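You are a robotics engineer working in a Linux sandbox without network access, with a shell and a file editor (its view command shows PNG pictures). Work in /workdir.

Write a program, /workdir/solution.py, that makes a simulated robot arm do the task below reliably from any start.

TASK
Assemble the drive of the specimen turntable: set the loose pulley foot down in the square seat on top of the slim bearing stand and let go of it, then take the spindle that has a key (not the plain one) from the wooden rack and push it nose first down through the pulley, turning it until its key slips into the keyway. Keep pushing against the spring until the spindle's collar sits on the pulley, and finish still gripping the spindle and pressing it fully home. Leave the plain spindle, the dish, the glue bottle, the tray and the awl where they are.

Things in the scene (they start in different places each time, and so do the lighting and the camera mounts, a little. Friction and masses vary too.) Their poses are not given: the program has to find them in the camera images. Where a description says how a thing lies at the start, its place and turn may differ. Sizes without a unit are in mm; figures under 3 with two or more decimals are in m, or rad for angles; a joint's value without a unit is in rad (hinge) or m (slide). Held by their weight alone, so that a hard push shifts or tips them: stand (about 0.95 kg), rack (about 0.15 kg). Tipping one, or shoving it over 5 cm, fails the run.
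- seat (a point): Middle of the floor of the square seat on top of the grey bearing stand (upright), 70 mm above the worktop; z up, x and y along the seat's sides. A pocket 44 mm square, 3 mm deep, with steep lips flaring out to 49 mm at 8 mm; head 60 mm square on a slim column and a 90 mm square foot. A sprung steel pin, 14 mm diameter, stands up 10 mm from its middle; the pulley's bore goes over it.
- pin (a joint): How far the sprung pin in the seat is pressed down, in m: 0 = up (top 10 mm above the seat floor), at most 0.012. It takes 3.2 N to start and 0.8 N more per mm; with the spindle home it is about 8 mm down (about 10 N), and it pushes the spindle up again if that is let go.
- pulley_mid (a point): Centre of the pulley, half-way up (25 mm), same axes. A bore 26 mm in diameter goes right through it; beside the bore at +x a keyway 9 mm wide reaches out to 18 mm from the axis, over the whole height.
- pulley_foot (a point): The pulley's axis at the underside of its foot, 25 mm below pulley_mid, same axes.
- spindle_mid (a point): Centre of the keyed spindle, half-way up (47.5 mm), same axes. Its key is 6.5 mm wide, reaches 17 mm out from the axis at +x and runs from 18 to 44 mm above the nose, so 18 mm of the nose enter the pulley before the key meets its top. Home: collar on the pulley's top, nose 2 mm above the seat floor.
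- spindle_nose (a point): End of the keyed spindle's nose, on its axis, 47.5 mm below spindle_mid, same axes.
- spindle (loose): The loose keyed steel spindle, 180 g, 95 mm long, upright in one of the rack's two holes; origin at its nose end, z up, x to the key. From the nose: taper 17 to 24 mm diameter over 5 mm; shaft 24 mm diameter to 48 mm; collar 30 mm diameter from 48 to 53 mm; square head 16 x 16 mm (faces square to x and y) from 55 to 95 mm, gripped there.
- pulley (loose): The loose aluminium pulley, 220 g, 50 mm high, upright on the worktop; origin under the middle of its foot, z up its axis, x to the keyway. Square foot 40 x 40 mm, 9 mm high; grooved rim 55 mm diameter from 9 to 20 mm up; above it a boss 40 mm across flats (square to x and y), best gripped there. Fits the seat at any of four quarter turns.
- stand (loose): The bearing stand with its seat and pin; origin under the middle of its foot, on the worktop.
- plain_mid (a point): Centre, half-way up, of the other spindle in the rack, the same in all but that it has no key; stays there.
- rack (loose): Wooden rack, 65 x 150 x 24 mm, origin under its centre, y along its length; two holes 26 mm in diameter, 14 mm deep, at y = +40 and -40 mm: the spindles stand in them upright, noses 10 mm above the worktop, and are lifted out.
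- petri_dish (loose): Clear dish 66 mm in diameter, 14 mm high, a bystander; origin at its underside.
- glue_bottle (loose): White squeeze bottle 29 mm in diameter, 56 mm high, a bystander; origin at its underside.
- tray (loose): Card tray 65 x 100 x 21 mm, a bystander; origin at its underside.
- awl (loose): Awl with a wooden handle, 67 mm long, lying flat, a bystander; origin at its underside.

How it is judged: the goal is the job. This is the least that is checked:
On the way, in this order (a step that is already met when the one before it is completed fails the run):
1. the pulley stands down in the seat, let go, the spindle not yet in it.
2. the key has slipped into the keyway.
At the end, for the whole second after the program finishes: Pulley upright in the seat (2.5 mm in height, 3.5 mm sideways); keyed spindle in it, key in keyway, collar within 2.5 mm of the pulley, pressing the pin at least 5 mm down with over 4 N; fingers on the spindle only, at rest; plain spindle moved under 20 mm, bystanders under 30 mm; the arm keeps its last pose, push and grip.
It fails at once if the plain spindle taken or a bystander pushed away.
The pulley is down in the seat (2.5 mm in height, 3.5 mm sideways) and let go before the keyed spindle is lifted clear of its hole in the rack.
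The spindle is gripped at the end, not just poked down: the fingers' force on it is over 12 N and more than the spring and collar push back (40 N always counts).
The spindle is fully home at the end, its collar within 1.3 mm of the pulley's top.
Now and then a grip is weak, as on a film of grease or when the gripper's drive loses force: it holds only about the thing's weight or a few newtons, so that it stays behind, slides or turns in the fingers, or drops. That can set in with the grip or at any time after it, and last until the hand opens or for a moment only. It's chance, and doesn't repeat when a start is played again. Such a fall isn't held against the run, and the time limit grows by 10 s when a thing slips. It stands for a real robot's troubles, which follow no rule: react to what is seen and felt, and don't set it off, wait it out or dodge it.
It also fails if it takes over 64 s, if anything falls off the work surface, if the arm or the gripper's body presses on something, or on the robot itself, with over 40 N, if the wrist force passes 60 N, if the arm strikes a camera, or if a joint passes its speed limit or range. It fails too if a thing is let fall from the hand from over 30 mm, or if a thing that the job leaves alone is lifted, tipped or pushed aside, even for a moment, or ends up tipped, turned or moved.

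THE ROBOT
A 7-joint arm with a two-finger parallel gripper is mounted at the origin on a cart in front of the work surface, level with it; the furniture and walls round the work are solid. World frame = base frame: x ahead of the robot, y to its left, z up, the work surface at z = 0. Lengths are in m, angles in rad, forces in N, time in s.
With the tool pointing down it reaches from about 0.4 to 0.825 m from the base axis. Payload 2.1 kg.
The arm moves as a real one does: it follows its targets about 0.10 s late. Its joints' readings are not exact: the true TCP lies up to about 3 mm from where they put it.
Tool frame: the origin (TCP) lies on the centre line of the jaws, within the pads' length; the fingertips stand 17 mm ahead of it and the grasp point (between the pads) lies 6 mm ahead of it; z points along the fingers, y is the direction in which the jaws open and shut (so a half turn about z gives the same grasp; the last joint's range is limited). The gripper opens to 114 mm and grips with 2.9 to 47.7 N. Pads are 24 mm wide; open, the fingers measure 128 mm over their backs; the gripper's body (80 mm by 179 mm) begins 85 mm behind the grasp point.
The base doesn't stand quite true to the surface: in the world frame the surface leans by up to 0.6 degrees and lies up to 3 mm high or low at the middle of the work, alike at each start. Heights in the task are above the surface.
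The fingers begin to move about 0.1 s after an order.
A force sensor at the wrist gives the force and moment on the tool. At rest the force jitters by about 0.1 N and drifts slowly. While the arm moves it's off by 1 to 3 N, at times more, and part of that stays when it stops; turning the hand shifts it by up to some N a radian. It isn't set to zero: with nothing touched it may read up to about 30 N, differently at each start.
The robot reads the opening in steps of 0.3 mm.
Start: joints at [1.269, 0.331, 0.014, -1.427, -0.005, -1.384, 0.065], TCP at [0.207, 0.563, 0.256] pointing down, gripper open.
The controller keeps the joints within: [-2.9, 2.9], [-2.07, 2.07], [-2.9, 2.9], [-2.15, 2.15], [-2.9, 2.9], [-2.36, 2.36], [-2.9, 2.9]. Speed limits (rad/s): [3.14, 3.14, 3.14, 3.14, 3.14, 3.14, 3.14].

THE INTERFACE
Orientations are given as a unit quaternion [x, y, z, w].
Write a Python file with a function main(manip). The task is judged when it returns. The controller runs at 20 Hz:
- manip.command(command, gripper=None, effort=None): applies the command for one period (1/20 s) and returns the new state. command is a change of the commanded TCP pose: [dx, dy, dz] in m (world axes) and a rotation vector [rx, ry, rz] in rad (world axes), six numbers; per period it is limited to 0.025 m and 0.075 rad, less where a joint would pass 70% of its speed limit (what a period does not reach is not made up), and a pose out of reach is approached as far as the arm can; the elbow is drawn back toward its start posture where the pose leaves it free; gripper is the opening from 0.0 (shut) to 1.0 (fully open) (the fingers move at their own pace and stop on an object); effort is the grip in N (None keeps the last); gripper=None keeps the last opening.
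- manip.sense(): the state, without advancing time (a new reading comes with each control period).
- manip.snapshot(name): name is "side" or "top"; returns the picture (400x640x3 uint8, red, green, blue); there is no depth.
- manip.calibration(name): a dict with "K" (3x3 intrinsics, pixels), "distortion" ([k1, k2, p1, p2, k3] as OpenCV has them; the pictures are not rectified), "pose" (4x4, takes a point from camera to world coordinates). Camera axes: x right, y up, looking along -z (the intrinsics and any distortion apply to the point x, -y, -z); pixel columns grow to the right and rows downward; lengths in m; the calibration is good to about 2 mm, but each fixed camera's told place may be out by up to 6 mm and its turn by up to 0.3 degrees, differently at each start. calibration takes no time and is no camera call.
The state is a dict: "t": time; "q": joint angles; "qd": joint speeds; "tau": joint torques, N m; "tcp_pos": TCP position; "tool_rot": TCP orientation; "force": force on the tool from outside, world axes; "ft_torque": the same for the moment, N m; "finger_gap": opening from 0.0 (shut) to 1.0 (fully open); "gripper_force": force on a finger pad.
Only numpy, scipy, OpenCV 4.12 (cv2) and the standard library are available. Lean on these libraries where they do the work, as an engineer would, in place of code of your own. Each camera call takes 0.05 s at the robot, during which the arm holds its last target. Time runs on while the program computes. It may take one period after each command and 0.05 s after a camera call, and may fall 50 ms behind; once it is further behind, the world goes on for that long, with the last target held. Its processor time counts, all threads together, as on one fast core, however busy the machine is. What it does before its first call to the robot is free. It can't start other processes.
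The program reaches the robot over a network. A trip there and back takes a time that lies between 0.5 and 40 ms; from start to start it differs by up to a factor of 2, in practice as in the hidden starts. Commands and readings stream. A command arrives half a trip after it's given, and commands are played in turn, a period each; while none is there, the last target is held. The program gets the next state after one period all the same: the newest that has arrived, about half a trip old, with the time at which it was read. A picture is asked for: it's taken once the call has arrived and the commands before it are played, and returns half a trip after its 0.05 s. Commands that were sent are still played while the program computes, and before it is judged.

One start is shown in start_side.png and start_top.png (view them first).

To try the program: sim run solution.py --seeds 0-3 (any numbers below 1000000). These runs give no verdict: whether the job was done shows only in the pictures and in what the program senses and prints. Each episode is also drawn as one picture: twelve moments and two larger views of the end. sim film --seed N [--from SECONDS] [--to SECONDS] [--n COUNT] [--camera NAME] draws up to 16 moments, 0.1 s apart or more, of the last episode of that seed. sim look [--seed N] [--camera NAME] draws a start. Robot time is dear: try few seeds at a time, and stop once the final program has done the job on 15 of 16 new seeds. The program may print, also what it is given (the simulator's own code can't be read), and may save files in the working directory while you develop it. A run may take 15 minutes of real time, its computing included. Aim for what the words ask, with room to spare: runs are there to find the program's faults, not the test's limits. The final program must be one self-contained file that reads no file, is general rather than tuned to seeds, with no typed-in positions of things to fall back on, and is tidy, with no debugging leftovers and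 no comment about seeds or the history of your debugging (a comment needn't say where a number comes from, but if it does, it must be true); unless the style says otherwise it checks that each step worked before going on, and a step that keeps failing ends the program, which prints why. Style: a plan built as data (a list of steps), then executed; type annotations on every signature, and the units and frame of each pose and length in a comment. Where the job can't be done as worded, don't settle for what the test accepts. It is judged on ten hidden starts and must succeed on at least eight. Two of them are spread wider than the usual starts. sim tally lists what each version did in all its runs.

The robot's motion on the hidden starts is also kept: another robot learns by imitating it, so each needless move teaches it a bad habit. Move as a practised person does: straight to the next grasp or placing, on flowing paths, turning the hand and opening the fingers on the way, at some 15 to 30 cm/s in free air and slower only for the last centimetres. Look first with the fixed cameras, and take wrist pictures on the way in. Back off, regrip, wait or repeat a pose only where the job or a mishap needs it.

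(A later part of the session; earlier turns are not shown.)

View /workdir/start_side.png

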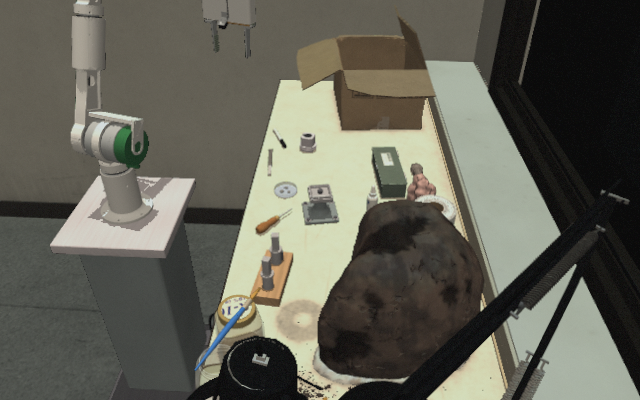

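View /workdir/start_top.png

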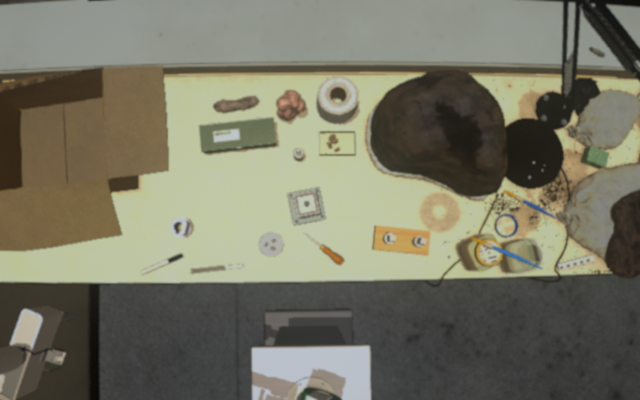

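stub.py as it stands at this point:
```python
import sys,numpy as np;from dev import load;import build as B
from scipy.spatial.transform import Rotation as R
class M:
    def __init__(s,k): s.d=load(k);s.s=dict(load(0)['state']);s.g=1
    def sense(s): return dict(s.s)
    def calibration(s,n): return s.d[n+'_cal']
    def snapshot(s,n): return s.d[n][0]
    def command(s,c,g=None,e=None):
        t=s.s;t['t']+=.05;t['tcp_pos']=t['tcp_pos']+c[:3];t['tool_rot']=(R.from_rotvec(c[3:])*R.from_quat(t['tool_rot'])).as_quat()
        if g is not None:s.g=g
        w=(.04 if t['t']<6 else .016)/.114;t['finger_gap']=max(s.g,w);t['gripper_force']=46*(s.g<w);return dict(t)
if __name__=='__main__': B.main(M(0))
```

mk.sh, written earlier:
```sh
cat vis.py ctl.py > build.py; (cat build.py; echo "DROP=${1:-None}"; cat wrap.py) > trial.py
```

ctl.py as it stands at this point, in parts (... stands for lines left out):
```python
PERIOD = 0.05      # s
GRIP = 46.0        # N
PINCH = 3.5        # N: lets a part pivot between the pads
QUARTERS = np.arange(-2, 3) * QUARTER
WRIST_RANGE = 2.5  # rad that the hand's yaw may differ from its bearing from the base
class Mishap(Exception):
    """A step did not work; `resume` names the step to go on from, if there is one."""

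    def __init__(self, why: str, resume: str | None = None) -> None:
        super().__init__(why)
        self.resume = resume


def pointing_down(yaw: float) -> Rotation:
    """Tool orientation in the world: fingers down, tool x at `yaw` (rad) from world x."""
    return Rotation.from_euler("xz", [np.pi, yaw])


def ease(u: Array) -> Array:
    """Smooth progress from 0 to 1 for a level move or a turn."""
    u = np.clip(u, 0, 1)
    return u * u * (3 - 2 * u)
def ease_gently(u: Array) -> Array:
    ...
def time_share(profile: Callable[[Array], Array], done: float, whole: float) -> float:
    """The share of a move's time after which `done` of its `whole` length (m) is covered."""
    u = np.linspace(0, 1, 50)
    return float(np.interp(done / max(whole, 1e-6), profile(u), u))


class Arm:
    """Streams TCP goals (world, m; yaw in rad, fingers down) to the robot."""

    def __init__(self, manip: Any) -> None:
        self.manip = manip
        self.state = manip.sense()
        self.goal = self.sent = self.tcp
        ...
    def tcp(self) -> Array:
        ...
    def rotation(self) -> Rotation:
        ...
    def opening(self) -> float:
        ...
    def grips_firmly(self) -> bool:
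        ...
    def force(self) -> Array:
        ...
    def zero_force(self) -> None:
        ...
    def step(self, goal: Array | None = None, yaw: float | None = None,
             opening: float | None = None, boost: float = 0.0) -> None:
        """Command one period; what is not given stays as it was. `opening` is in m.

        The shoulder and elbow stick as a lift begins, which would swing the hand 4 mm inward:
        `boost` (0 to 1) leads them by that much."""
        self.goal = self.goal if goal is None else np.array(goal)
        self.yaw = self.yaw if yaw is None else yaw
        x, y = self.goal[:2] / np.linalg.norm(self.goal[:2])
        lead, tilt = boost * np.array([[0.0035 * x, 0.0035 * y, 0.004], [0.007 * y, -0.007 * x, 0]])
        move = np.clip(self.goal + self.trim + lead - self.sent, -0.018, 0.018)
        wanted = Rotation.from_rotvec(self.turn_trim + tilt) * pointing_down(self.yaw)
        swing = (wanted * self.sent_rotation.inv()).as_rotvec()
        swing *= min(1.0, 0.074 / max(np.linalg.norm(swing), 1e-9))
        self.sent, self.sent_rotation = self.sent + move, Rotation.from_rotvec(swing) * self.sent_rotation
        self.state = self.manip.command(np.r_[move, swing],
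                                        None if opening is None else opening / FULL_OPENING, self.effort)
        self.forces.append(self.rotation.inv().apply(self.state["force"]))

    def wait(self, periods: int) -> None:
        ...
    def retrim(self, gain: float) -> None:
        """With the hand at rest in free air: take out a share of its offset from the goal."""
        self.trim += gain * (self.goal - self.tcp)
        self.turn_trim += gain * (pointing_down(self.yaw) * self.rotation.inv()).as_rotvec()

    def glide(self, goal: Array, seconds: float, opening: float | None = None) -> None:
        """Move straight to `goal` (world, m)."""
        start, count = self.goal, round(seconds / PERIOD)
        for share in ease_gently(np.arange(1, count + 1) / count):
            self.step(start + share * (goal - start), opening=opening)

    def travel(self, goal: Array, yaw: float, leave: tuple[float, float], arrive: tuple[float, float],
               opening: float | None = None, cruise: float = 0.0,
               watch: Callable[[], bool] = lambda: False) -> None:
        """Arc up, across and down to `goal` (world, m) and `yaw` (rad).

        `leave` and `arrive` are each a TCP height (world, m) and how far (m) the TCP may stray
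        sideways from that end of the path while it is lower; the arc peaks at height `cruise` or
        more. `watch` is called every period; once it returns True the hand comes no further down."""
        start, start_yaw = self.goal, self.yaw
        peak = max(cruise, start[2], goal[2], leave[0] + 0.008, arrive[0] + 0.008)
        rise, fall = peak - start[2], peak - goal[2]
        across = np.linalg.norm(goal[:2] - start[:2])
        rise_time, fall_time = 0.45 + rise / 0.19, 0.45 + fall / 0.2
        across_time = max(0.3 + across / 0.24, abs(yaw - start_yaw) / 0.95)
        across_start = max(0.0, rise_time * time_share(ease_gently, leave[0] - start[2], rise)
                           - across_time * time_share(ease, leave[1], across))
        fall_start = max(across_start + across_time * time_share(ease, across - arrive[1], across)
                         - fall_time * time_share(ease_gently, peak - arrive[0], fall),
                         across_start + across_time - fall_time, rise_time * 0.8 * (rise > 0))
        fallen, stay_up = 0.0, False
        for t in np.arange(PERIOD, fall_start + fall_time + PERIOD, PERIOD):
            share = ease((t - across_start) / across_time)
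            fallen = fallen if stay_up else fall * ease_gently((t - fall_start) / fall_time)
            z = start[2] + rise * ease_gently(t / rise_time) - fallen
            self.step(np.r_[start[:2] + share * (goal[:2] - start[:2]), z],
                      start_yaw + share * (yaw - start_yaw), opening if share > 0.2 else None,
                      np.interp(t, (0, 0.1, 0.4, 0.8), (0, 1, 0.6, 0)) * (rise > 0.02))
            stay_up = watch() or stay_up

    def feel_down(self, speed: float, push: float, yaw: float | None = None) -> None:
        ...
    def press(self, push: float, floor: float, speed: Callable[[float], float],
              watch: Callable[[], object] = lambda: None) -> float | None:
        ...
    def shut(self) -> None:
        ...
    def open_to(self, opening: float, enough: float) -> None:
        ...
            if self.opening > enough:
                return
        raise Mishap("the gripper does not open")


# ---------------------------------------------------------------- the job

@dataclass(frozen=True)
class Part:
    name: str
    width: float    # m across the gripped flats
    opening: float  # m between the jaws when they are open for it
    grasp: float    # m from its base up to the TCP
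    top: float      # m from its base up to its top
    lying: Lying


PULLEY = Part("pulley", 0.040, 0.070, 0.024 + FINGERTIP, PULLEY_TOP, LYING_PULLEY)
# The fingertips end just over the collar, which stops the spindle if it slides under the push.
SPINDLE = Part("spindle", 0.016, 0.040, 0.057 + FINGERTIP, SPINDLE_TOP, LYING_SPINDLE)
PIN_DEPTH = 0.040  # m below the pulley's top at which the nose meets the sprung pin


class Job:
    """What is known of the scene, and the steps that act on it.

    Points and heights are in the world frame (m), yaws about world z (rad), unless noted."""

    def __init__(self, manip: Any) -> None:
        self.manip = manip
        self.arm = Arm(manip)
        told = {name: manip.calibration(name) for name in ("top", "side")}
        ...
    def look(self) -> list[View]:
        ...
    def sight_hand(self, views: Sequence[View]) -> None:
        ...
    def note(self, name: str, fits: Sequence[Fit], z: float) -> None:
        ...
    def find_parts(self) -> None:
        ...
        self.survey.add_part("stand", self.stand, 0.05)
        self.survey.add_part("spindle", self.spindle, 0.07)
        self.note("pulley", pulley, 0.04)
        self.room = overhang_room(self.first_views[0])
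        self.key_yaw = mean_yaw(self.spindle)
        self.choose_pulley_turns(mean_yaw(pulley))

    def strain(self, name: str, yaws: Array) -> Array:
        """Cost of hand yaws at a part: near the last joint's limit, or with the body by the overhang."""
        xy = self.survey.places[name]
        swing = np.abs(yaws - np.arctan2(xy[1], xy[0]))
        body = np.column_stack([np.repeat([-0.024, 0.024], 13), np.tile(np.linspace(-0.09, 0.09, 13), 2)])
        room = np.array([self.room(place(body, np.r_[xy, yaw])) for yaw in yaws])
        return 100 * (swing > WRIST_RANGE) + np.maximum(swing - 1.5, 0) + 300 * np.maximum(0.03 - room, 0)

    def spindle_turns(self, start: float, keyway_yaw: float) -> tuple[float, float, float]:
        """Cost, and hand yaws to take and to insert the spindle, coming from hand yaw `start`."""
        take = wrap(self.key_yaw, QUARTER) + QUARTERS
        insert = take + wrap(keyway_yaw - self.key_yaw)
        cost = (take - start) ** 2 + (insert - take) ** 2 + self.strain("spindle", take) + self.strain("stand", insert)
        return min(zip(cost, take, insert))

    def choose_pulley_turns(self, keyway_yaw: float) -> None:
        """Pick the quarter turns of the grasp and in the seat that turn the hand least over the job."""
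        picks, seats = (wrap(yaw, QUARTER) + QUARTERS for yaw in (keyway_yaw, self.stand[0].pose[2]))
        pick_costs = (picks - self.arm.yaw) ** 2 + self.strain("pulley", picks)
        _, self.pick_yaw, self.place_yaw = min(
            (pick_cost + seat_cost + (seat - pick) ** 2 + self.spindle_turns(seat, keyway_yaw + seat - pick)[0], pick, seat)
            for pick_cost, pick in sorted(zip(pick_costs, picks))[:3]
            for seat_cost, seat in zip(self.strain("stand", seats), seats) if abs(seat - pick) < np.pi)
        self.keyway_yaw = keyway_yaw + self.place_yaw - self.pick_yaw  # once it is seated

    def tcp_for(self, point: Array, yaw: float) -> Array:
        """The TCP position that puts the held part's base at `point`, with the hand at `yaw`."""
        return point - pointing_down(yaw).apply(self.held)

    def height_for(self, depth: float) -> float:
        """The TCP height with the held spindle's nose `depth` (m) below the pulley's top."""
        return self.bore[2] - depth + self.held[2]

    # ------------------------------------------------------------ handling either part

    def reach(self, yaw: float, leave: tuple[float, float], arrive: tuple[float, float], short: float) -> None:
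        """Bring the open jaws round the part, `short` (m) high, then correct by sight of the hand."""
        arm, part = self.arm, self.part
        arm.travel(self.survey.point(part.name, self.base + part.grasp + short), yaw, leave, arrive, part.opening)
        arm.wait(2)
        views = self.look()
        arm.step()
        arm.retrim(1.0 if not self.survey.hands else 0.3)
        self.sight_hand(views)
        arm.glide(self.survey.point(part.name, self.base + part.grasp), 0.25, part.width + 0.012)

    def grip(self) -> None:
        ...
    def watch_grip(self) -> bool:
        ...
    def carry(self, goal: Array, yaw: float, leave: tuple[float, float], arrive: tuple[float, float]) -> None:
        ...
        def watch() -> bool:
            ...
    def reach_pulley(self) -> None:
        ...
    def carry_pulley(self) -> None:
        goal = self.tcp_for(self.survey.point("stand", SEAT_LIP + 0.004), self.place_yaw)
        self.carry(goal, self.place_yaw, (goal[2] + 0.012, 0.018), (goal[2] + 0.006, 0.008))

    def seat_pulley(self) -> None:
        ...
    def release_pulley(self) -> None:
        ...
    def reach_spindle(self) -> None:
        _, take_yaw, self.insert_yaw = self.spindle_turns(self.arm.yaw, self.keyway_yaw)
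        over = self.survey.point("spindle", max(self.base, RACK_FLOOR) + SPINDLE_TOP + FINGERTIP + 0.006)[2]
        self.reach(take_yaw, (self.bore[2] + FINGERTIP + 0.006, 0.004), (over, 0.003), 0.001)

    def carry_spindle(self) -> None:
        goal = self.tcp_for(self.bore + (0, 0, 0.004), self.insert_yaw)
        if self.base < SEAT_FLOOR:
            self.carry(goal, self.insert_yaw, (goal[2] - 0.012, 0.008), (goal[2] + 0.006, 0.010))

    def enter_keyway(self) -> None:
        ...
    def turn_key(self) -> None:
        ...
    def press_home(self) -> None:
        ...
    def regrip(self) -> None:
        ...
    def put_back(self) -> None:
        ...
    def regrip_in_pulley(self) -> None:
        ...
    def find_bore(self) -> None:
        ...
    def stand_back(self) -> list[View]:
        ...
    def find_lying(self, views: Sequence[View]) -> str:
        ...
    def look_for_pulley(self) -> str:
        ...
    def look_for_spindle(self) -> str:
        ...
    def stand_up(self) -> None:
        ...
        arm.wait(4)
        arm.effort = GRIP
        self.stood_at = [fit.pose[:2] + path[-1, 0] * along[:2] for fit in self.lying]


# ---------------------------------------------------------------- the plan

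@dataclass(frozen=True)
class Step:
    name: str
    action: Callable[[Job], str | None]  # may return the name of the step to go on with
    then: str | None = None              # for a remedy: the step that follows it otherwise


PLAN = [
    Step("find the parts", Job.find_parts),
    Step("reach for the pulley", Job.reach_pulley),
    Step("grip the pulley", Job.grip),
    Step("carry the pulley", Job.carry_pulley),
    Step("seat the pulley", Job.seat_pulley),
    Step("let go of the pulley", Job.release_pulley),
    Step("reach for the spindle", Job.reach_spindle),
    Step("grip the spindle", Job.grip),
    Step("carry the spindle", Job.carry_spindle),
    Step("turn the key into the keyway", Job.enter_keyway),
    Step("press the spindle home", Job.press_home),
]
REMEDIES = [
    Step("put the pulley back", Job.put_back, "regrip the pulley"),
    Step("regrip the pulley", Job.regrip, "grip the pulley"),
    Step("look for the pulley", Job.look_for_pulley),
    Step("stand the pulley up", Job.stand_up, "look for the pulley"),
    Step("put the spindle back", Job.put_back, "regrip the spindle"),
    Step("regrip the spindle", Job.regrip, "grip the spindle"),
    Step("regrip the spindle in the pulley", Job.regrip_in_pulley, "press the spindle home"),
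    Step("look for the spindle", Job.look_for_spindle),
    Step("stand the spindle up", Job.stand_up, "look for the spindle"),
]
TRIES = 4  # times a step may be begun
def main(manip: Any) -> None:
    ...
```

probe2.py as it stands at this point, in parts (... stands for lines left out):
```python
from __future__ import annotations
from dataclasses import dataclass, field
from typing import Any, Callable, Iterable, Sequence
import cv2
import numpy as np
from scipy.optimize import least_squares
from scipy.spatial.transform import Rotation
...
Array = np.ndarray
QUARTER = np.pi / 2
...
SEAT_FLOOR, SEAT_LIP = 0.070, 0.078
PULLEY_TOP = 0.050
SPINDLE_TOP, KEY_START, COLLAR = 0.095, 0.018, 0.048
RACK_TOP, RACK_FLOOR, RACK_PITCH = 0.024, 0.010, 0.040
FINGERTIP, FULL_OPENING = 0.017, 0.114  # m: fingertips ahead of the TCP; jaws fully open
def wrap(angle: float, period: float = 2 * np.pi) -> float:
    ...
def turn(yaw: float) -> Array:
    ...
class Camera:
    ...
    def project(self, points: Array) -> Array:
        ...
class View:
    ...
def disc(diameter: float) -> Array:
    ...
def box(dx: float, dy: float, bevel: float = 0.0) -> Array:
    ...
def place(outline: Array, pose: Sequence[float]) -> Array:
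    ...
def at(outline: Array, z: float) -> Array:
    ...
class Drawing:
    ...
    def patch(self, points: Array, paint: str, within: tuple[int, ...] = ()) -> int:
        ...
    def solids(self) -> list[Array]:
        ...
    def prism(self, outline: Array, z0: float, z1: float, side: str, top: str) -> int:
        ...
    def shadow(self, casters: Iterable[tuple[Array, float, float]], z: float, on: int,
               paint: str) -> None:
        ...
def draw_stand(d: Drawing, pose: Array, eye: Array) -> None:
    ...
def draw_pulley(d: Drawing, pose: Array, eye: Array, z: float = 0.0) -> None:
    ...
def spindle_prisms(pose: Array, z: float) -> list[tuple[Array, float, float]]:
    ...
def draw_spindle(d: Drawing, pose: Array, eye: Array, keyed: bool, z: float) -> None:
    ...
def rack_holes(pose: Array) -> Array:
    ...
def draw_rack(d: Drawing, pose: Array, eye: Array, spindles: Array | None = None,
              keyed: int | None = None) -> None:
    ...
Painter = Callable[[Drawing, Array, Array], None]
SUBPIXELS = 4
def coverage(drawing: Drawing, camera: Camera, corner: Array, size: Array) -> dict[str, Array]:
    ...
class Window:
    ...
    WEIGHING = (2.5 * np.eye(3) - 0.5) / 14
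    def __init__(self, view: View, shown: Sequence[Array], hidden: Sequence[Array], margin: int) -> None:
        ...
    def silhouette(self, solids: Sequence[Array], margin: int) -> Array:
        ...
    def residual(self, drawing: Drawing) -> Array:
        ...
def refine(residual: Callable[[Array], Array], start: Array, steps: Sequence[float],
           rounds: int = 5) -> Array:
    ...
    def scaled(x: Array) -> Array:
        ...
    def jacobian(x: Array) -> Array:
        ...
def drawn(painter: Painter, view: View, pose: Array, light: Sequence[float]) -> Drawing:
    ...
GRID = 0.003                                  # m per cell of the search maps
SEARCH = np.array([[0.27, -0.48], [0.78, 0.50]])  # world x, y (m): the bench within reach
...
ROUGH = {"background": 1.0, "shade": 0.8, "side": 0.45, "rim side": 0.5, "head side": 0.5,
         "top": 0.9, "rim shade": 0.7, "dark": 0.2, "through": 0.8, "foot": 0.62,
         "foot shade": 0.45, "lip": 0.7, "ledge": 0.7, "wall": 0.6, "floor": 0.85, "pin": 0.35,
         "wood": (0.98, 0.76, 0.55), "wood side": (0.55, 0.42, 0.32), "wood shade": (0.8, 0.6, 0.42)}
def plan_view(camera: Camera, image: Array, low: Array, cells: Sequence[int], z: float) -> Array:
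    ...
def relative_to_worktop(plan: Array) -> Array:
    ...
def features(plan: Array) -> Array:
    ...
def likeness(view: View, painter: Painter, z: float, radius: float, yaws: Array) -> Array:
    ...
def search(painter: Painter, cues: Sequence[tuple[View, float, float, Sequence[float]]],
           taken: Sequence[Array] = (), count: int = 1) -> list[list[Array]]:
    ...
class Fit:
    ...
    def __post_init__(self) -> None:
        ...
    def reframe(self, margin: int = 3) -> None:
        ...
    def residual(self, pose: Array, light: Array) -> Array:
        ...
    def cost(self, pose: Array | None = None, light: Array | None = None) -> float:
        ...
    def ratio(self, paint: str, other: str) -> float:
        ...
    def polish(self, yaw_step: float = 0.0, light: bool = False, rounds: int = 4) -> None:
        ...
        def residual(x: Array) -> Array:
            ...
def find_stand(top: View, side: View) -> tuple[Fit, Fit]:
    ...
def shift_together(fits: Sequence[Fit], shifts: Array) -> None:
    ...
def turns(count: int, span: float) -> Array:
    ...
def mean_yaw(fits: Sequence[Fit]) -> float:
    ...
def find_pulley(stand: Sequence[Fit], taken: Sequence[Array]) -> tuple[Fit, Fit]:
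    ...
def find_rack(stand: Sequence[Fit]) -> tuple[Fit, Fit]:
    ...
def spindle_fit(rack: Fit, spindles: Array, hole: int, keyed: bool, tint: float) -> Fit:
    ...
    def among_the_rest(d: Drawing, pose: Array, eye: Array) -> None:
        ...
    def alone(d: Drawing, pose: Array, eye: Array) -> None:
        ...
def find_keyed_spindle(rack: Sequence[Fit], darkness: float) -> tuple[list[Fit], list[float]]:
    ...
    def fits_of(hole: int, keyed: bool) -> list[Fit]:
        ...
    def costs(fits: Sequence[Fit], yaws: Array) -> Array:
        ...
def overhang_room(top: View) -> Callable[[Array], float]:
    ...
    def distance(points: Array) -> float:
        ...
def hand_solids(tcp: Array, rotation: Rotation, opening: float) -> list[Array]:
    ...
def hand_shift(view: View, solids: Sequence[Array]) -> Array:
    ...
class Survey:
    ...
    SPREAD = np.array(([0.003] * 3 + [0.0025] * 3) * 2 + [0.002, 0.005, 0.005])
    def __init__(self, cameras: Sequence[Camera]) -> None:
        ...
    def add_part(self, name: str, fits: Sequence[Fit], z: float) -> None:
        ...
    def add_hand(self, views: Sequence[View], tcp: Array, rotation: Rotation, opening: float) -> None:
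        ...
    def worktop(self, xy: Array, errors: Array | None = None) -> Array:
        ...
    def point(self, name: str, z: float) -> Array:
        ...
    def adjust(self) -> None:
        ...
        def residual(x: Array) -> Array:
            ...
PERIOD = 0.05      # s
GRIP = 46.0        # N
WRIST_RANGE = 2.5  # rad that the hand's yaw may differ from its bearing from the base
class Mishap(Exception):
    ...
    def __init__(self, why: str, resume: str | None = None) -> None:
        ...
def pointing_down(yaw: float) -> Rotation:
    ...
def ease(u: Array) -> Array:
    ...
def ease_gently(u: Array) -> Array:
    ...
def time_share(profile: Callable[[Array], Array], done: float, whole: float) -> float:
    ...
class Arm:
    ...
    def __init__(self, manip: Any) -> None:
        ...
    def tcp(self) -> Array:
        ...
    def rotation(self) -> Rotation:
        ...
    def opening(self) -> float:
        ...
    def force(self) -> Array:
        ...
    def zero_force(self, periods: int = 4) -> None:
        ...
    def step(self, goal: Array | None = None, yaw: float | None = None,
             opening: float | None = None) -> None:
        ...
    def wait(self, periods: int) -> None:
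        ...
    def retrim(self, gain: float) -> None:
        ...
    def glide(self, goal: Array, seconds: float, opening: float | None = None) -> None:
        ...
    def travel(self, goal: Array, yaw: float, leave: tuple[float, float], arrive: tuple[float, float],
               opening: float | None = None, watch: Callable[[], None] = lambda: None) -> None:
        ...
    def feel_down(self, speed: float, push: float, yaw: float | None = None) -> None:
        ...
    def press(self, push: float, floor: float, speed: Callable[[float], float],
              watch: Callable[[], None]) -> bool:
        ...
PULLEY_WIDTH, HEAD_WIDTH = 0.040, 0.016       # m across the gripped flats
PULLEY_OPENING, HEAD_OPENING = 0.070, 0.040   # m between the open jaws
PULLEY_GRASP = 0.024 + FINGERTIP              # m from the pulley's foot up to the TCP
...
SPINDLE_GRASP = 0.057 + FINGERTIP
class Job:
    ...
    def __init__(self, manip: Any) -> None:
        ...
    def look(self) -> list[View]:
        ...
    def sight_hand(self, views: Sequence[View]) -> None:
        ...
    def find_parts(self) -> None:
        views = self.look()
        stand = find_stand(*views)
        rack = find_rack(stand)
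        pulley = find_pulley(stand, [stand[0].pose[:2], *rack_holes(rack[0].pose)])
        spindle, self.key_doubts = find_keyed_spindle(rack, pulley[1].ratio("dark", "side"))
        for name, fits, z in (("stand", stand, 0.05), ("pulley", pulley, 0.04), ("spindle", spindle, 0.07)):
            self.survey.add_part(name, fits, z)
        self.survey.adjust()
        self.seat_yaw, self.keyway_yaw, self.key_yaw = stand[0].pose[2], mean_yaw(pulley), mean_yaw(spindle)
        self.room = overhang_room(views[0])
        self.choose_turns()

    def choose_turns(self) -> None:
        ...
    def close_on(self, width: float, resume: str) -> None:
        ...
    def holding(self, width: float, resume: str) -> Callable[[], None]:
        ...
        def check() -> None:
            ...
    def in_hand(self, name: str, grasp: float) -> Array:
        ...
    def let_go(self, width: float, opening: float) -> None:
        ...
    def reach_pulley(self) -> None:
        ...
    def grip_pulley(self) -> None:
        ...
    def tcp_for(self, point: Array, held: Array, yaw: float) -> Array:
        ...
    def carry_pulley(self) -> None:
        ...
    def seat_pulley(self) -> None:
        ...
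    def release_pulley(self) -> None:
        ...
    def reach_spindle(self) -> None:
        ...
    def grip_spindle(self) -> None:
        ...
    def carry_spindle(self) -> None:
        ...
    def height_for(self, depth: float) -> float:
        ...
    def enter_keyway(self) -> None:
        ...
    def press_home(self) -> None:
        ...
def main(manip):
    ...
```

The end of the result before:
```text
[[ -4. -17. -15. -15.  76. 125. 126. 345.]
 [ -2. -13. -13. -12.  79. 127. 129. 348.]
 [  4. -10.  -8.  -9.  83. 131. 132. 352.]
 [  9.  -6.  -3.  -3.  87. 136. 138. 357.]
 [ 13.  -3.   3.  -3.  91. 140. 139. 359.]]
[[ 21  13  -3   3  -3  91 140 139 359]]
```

```bash
cd /workdir && python - <<'E'
def rep(a,b):
    global s
    assert s.count(a)==1,(s.count(a),a)
    s=s.replace(a,b)
s=open('ctl.py').read()
rep('''# At one end of a path: a TCP height (world, m), and how far (m) the TCP may be off to the side below it.
Clearance = tuple[float, float]
''','''WRIST_BACK, WRIST_REACH = 0.35, (0.415, 0.80)  # m: wrist behind the TCP; its range from the base axis
# Outline of the gripper's body, its bracket included (tool frame, m), and of the room it sweeps
# when the hand moves along its own axis.
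HAND = np.vstack([at(np.column_stack([np.full(7, x), np.linspace(-y, y, 7)]), z)
                  for x, y in ((0.024, 0.09), (0.0, 0.09), (-0.024, 0.09), (-0.057, 0.035))
                  for z in np.arange(-0.079, -0.3, -0.02)])
''')
rep('''def pointing_down(yaw: float) -> Rotation:
    """Tool orientation in the world: fingers down, tool x at `yaw` (rad) from world x."""
    return Rotation.from_euler("xz", [np.pi, yaw])
''','''@dataclass(frozen=True)
class Clearance:
    """How a path leaves or nears one of its ends."""
    height: float = 0.0    # world, m: while the TCP is lower than this,
    stray: float = 1.0     # m: it keeps this near the upright line through that end,
    slanted: bool = False  # or near the hand's own axis there


def pointing_down(yaw: float, tilt: float) -> Rotation:
    """Tool orientation in the world: fingers down, tool x at `yaw` (rad) from world x.

    The hand leans towards tool x by `tilt` (rad), which leaves its pads upright."""
    return Rotation.from_euler("xyz", [np.pi, tilt, yaw])


def slant(yaw: float, tilt: float) -> Array:
    """The shift in world x, y per unit of height along the axis of a hand at `yaw`, `tilt` (rad)."""
    return np.tan(tilt) * turn(yaw)[:, 0]
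''')
rep('''"""Streams TCP goals (world, m; yaw in rad, fingers down) to the robot."""''','''"""Streams TCP goals (world, m; yaw and tilt in rad, see pointing_down) to the robot."""''')
rep('''  # world, rad
        self.sent,''','''  # world, rad
        self.tilt = 0.0       # rad
        self.sent,''')
rep('''tilt = boost * np''','''pitch = boost * np''')
rep('''self.turn_trim + tilt) * pointing_down(self.yaw)''','''self.turn_trim + pitch) * pointing_down(self.yaw, self.tilt)''')
rep('''gain * (pointing_down(self.yaw) *''','''gain * (pointing_down(self.yaw, self.tilt) *''')
a=s.index('    def travel');b=s.index('    def lean')
s=s[:a]+'''    def travel(self, goal: Array, yaw: float, tilt: float, leave: Clearance, arrive: Clearance,
               opening: float | None = None, cruise: float = 0.0,
               watch: Callable[[], bool] = lambda: False) -> None:
        """Arc up, across and down to `goal` (world, m), `yaw` and `tilt` (rad) and `opening` (m).

        The arc peaks at TCP height `cruise` (world, m) or more. `watch` is called every period;
        once it returns True the hand comes no further down."""
        start, start_yaw, start_tilt = self.goal, self.yaw, self.tilt
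        leaving, arriving = leave.slanted * slant(start_yaw, start_tilt), arrive.slanted * slant(yaw, tilt)
        peak = max(cruise, start[2], goal[2], leave.height + 0.008, arrive.height + 0.008)
        rise, fall = peak - start[2], peak - goal[2]
        across = np.linalg.norm(goal[:2] + fall * arriving - start[:2] - rise * leaving)
        rise_time, fall_time = 0.45 + rise / 0.19, 0.45 + fall / 0.2
        across_time = max(0.3 + across / 0.24, np.hypot(yaw - start_yaw, tilt - start_tilt) / 0.95)
        across_start = max(0.0, rise_time * time_share(ease_gently, leave.height - start[2], rise)
                           - across_time * time_share(ease, leave.stray, across))
        fall_start = max(across_start + across_time * time_share(ease, across - arrive.stray, across)
                         - fall_time * time_share(ease_gently, peak - arrive.height, fall),
                         across_start + across_time - fall_time, rise_time * 0.8 * (rise > 0))
        fallen, stay_up = 0.0, False
        for t in np.arange(PERIOD, fall_start + fall_time + PERIOD, PERIOD):
            share = ease((t - across_start) / across_time)
            fallen = fallen if stay_up else fall * ease_gently((t - fall_start) / fall_time)
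            z = start[2] + rise * ease_gently(t / rise_time) - fallen
            xy = ((1 - share) * (start[:2] + (z - start[2]) * leaving)
                  + share * (goal[:2] + (z - goal[2]) * arriving))
            self.tilt = start_tilt + share * (tilt - start_tilt)
            self.step(np.r_[xy, z], start_yaw + share * (yaw - start_yaw), opening if share > 0.2 else None,
                      np.interp(t, (0, 0.1, 0.4, 0.8), (0, 1, 0.6, 0)) * (rise > 0.02))
            stay_up = watch() or stay_up

'''+s[b:]
rep('''    def zero_force(self, axes: int = 3) -> None:
        """Take the wrist's reading along the first `axes` tool axes as zero."""''','''    def zero_force(self, axes: int = 3) -> None:
        """Take the wrist's reading along the first `axes` tool axes as zero."""''')
rep('''CARRY_HEIGHT =''','''TILTS = np.radians(sorted(range(-40, 41, 4), key=abs))  # of the hand on the pulley, least first
CARTON_MARGIN = 0.016  # m
CARRY_HEIGHT =''')
rep('''# see overhang_room''','''# see carton_room''')
rep('overhang_room(views[0])','carton_room(views[0])')
rep('''    origin: Array  ''','''    tilt: float                     # rad: the hand's lean while it holds the pulley
    origin: Array  ''')
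a=s.index('    def strain');b=s.index('    def spindle_turns')
s=s[:a]+'''    def room_at(self, tcp: Array, yaw: float, tilt: float) -> float:
        """Distance (m) from the carton of a hand at `tcp` (world, m), `yaw` and `tilt` (rad)."""
        return self.room(pointing_down(yaw, tilt).apply(HAND) + tcp)

    def strain(self, tcp: Array, yaw: float, tilt: float = 0.0) -> float:
        """Cost of a hand pose (world; m, rad): leaning, near the arm's limits, or too near the carton."""
        swing = abs(yaw - np.arctan2(tcp[1], tcp[0]))
        reach = np.linalg.norm(tcp[:2] + WRIST_BACK * np.sin(tilt) * turn(yaw)[:, 0])
        short = (abs(reach - np.clip(reach, *WRIST_REACH))
                 + max(CARTON_MARGIN - self.room_at(tcp, yaw, tilt), 0))
        return 100 * (swing > WRIST_RANGE) + max(swing - 1.5, 0) + 6 * abs(tilt) + 1000 * short

    def strains(self, name: str, z: float, yaws: Array, tilt: float = 0.0) -> Array:
        """`strain` at each of `yaws` (rad), the TCP on a part's axis z (m) above the worktop."""
        tcp = self.survey.point(name, z)
        return np.array([self.strain(tcp, yaw, tilt) for yaw in yaws])

'''+s[b:]
rep('''        strain = self.strain("spindle", take) + self.strain("stand", insert)
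''','''        strain = (self.strains("spindle", RACK_FLOOR + SPINDLE.grasp, take)
                  + self.strains("stand", SEAT_FLOOR + SPINDLE.grasp, insert))
''')
a=s.index('    def choose_pulley_turns');b=s.index('    def tcp_for')
s=s[:a]+'''    def choose_pulley_turns(self, keyway_yaw: float) -> None:
        """Pick the quarter turns of the grasp and in the seat that turn the hand least over the job.

        The hand leans only if it must, to keep off the carton. `keyway_yaw` (world, rad) is that of
        the pulley where it stands."""
        picks, seats = (wrap(yaw, QUARTER) + QUARTERS for yaw in (keyway_yaw, self.stand[0].pose[2]))
        tcp = self.survey.point("pulley", self.base + PULLEY.grasp)
        grasps = []
        for pick in picks:
            tilts = TILTS if self.room_at(tcp, pick, 0.0) < CARTON_MARGIN else [0.0]
            grasps.append(min((self.strain(tcp, pick, tilt) + (pick - self.arm.yaw) ** 2, pick, tilt)
                              for tilt in tilts))
        _, self.pick_yaw, self.place_yaw, self.tilt = min(
            (pick_cost + seat_cost + (seat - pick) ** 2
             + self.spindle_turns(seat, keyway_yaw + seat - pick)[0], pick, seat, tilt)
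            for pick_cost, pick, tilt in sorted(grasps)[:3]
            for seat_cost, seat in zip(self.strains("stand", SEAT_FLOOR + PULLEY.grasp, seats, tilt), seats)
            if abs(seat - pick) < np.pi)
        self.keyway_yaw = keyway_yaw + self.place_yaw - self.pick_yaw

'''+s[b:]
rep('''pointing_down(yaw).apply(self.held)''','''pointing_down(yaw, self.arm.tilt).apply(self.held)''')
rep('''    def reach(self, yaw: float, leave: Clearance, arrive: Clearance, short: float) -> None:
        """Bring the open jaws round the part, `short` (m) high, then correct by sight of the hand."""
        arm, part = self.arm, self.part
        goal = self.survey.point(part.name, self.base + part.grasp + short)
        arm.travel(goal, yaw, leave, arrive, part.opening)
''','''    def reach(self, yaw: float, tilt: float, leave: Clearance, arrive: Clearance, short: float) -> None:
        """Bring the open jaws round the part, `short` (m) high, then correct by sight of the hand.

        `yaw` and `tilt` (world, rad) are the hand's there."""
        arm, part = self.arm, self.part
        grasp = self.base + part.grasp + 0.008 * abs(np.sin(tilt))  # a tilt lowers the pads' corners
        arm.travel(self.survey.point(part.name, grasp + short), yaw, tilt, leave, arrive, part.opening)
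''')
rep('''self.survey.point(part.name, self.base + part.grasp), 0.25''','''self.survey.point(part.name, grasp), 0.25''')
rep('''        cruise = self.survey.point("stand", CARRY_HEIGHT)[2] + self.held[2]
        arm.travel(goal, yaw, leave, arrive, cruise=cruise, watch=watch)''','''        cruise = self.tcp_for(self.survey.point("stand", CARRY_HEIGHT), yaw)[2]
        arm.travel(goal, yaw, arm.tilt, leave, arrive, cruise=cruise, watch=watch)''')
rep('''        over = self.survey.point("pulley", self.base + PULLEY.grasp + 0.1)[2]
        self.reach(self.pick_yaw, (0.0, 1.0), (over, 0.025), 0.003)''','''        tcp = self.survey.point("pulley", self.base + PULLEY.grasp)
        # By the carton the hand lines up before it comes down past the flaps.
        tight = self.room_at(tcp, self.pick_yaw, self.tilt) < 0.05
        arrive = Clearance(tcp[2] + 0.15, 0.02, True) if tight else Clearance(tcp[2] + 0.1, 0.025)
        self.reach(self.pick_yaw, self.tilt, Clearance(), arrive, 0.003)''')
rep('''        self.carry(goal, self.place_yaw, (goal[2] + 0.012, 0.018), (goal[2] + 0.006, 0.008))''','''        self.carry(goal, self.place_yaw, Clearance(goal[2] + 0.012, 0.018, True),
                   Clearance(goal[2] + 0.006, 0.008))''')
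rep('''        self.reach(take_yaw, (self.bore[2] + FINGERTIP + 0.006, 0.004), (over, 0.003), 0.001)''','''        leave = Clearance(self.bore[2] + FINGERTIP + 0.006 + 0.008 * abs(np.sin(self.arm.tilt)), 0.004)
        self.reach(take_yaw, 0.0, leave, Clearance(over, 0.003), 0.001)''')
rep('''(goal[2] - 0.012, 0.008), (goal[2] + 0.006, 0.010))''','''Clearance(goal[2] - 0.012, 0.008),
                       Clearance(goal[2] + 0.006, 0.010))''')
rep('''        arm.travel(goal, yaw, (arm.goal[2] + 0.045, 0.004), (0.0, 1.0))''','''        arm.travel(goal, yaw, 0.0, Clearance(arm.goal[2] + 0.045, 0.004, True), Clearance())''')
open('ctl.py','w').write(s)
E
sh mk.sh; cat > t20.py <<'E'
import stub,build as B,io,contextlib,numpy as np,pickle,time,sys
from multiprocessing import Pool
from scipy.spatial import ConvexHull
from scipy.optimize import nnls
from scipy.spatial.transform import Rotation as R
V=np.array([[.597,.328,.224],[.859,.359,.191],[.45,.46,.16],[.576,.472,.226],[.58,.471,0],[.408,.789,.174],[.849,.501,.33],[.55,.797,.224],[.85,.5,0],[.55,.8,0]])
from scipy.spatial import cKDTree
hl=ConvexHull(V);H=hl.equations;w=np.array([(a,b,1-a-b) for a in np.linspace(0,1,120) for b in np.linspace(0,1,120) if a+b<=1])
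T=cKDTree(np.vstack([w@V[s] for s in hl.simplices]))
body=np.vstack([p for p in B.HAND if p[2]>-.19]+[B.at(B.disc(.075),z) for z in(-.2,-.23,-.26,-.3)]+[B.at(B.box(.024,.086),z) for z in np.arange(-.07,.02,.02)])
def dist(P):
    i=(P@H[:,:3].T+H[:,3]).max(1);return i.min() if i.min()<0 else T.query(P[np.argsort(i)[:25]])[0].min()
class M(stub.M):
    w=.04
    def command(s,c,g=None,e=None):
        t=super().command(c,g,e);t['finger_gap']=max(s.g,.04/.114);t['gripper_force']=46*(s.g<.3);s.L.append(t);return t
def prep(k):
    with contextlib.redirect_stdout(io.StringIO()):
        m=M(k);j=B.Job(m);j.find_parts()
    return m,j
def run(m,j,s0):
    m.s=dict(s0);m.L=[];m.g=1;j.arm=B.Arm(m);j.sight_hand=lambda v:None
    j.reach_pulley();n=len(m.L);j.grip();j.carry_pulley()
    d=np.array([dist(R.from_quat(s['tool_rot']).apply(body)+s['tcp_pos']) for s in m.L[::2]])
    wr=[np.linalg.norm((R.from_quat(s['tool_rot']).apply([0,0,-.35])+s['tcp_pos'])-(0,0,.36)) for s in m.L]
    v=np.linalg.norm(np.diff([s['tcp_pos'] for s in m.L],axis=0),axis=1).max()*20
    return round(d.min()*1e3),2*int(d.argmin())-n,j.survey.places['pulley'].round(3),np.degrees([j.pick_yaw,j.tilt,j.place_yaw]).round(),round(min(wr),3),round(v,2),len(m.L)
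def one(k):
    m,j=prep(k);s0=dict(m.s);out=[('real',k)+run(m,j,s0)];rng=np.random.default_rng(k)
    for i in range(3):
        while 1:
            p=rng.uniform((.42,.22),(.63,.39))
            if .6433-p@(.668,.745)>.028 and p[1]<.4 or p[1]<.295:break
        j.survey.places['pulley']=p;m.s=dict(s0);j.arm=B.Arm(m);t=time.process_time();j.choose_pulley_turns(rng.uniform(-3,3));t=time.process_time()-t
        out.append(('syn',round(t,2))+run(m,j,s0))
    return out
r=sum(Pool(4).map(one,list(range(26))+[30]+list(range(100,280))),[])
for kind in('real','syn'):
    q=[x for x in r if x[0]==kind];print(kind,len(q),'tilted',sum(x[5][1]!=0 for x in q),'hit',sum(x[2]<0 for x in q),'<8',sum(x[2]<8 for x in q))
    for x in sorted(q,key=lambda x:x[2])[:12]:print(*x)
    print();[print(*x) for x in sorted(q,key=lambda x:-abs(x[5][1]))[:14]]
    print();[print(*x) for x in sorted(q,key=lambda x:x[6])[:4]];print('vmax',max(x[7] for x in q))
E
OMP_NUM_THREADS=1 python t20.py
```

```text
real 207 tilted 23 hit 0 <8 0
real 167 10 -30 [0.585 0.287] [ 90.   0. -13.] 0.602 0.31 113
real 183 10 -31 [0.593 0.295] [87. -4. 75.] 0.587 0.31 106
real 2 12 6 [0.569 0.244] [ 16.   0. -15.] 0.582 0.31 101
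real 252 12 7 [0.491 0.311] [82.  0.  3.] 0.565 0.3 102
real 232 17 4 [0.477 0.326] [83. -4. 82.] 0.546 0.3 108
real 271 17 9 [0.536 0.306] [82. -4. 82.] 0.575 0.31 97
real 121 18 4 [0.472 0.342] [83. -8.  3.] 0.48 0.3 109
real 103 20 5 [0.5   0.314] [ 86.  -8. 102.] 0.484 0.31 112
real 231 20 7 [0.442 0.333] [90.  0. 87.] 0.549 0.3 99
real 261 20 6 [0.568 0.275] [100.   0.  80.] 0.548 0.31 112
real 100 21 6 [0.441 0.354] [75.  0. 74.] 0.567 0.29 96
real 240 21 3 [0.514 0.295] [18. -4. -2.] 0.503 0.31 100

real 105 26 3 [0.539 0.319] [ 15. -28. -90.] 0.429 0.33 106
real 148 25 4 [0.457 0.377] [  5. -28. -85.] 0.444 0.34 94
real 157 30 4 [0.532 0.317] [  18.  -24. -100.] 0.443 0.31 113
real 110 35 -30 [0.566 0.307] [102. -20.  -1.] 0.515 0.31 116
real 164 30 4 [0.542 0.336] [ 86. -20.  79.] 0.511 0.31 101
real 181 34 3 [0.519 0.334] [ 86. -20.  93.] 0.531 0.31 103
real 123 25 3 [0.488 0.319] [ 12. -12.  80.] 0.459 0.3 100
real 258 21 5 [0.513 0.361] [ 62. -12.  86.] 0.505 0.3 98
real 6 29 5 [0.466 0.339] [ 21.  -8. -94.] 0.461 0.3 109
real 30 23 5 [0.523 0.309] [88. -8. 93.] 0.518 0.31 107
real 103 20 5 [0.5   0.314] [ 86.  -8. 102.] 0.484 0.31 112
real 121 18 4 [0.472 0.342] [83. -8.  3.] 0.48 0.3 109
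real 151 26 6 [0.578 0.266] [29. -8.  6.] 0.537 0.31 98
real 169 33 6 [0.461 0.325] [12. -8.  7.] 0.498 0.3 105

real 115 149 30 [0.408 0.108] [61.  0. 11.] 0.424 0.32 101
real 144 163 -48 [0.416 0.084] [85.  0. 76.] 0.425 0.32 96
real 105 26 3 [0.539 0.319] [ 15. -28. -90.] 0.429 0.33 106
real 11 37 6 [0.557 0.264] [41.  0. 73.] 0.436 0.31 114
vmax 0.34
syn 621 tilted 199 hit 0 <8 1
syn 0.02 2 -33 [0.618 0.281] [98.  0.  3.] 0.503 0.31 118
syn 0.02 8 -32 [0.605 0.291] [78.  0. 15.] 0.562 0.31 116
syn 0.02 8 -33 [0.613 0.276] [89.  0. 15.] 0.517 0.31 111
syn 0.02 9 -33 [0.611 0.259] [111.   0.  84.] 0.556 0.32 112
syn 0.02 10 -31 [0.601 0.286] [81.  0. -6.] 0.591 0.31 112
syn 0.01 10 2 [0.564 0.23 ] [-3.  0. 79.] 0.561 0.31 109
syn 0.02 11 -34 [0.621 0.255] [113.   0.  78.] 0.564 0.32 118
syn 0.02 11 -34 [0.627 0.258] [109.   0.  17.] 0.578 0.32 117
syn 0.02 12 -34 [0.614 0.267] [110.  -4. -10.] 0.471 0.32 124
syn 0.02 12 -29 [0.575 0.298] [76.  0. 98.] 0.509 0.31 117
syn 0.02 12 -33 [0.619 0.279] [79.  0. 17.] 0.468 0.31 114
syn 0.02 13 7 [0.554 0.266] [22.  0. 73.] 0.565 0.31 100

syn 0.02 33 3 [0.463 0.37 ] [104. -40.  90.] 0.485 0.32 101
syn 0.02 27 4 [0.495 0.376] [ 17. -40. 104.] 0.287 0.37 101
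syn 0.02 45 4 [0.498 0.362] [ 92. -40.  85.] 0.469 0.32 111
syn 0.02 48 4 [0.541 0.334] [108. -40.  80.] 0.518 0.32 108
syn 0.02 49 4 [0.542 0.334] [108. -40.  82.] 0.517 0.32 116
syn 0.02 35 4 [0.506 0.371] [ 94. -40.  87.] 0.481 0.32 109
syn 0.02 40 4 [0.494 0.369] [ 88. -36.  86.] 0.472 0.31 100
syn 0.02 42 4 [0.526 0.316] [114. -32.  91.] 0.535 0.32 113
syn 0.02 44 3 [0.557 0.318] [112. -32.  96.] 0.545 0.32 108
syn 0.02 26 4 [0.504 0.342] [ 15. -28.  76.] 0.374 0.33 101
syn 0.02 42 4 [0.513 0.325] [101. -28.  84.] 0.526 0.31 113
syn 0.02 25 3 [0.477 0.351] [  9. -28.  80.] 0.353 0.33 99
syn 0.03 46 5 [0.558 0.323] [101. -28.  76.] 0.544 0.32 111
syn 0.02 33 4 [0.502 0.363] [ 84. -28.  82.] 0.501 0.31 107

syn 0.02 27 4 [0.495 0.376] [ 17. -40. 104.] 0.287 0.37 101
syn 0.02 25 3 [0.477 0.351] [  9. -28.  80.] 0.353 0.33 99
syn 0.02 27 3 [0.483 0.354] [ 18. -24.  83.] 0.371 0.31 107
syn 0.02 26 4 [0.504 0.342] [ 15. -28.  76.] 0.374 0.33 101
vmax 0.37
```

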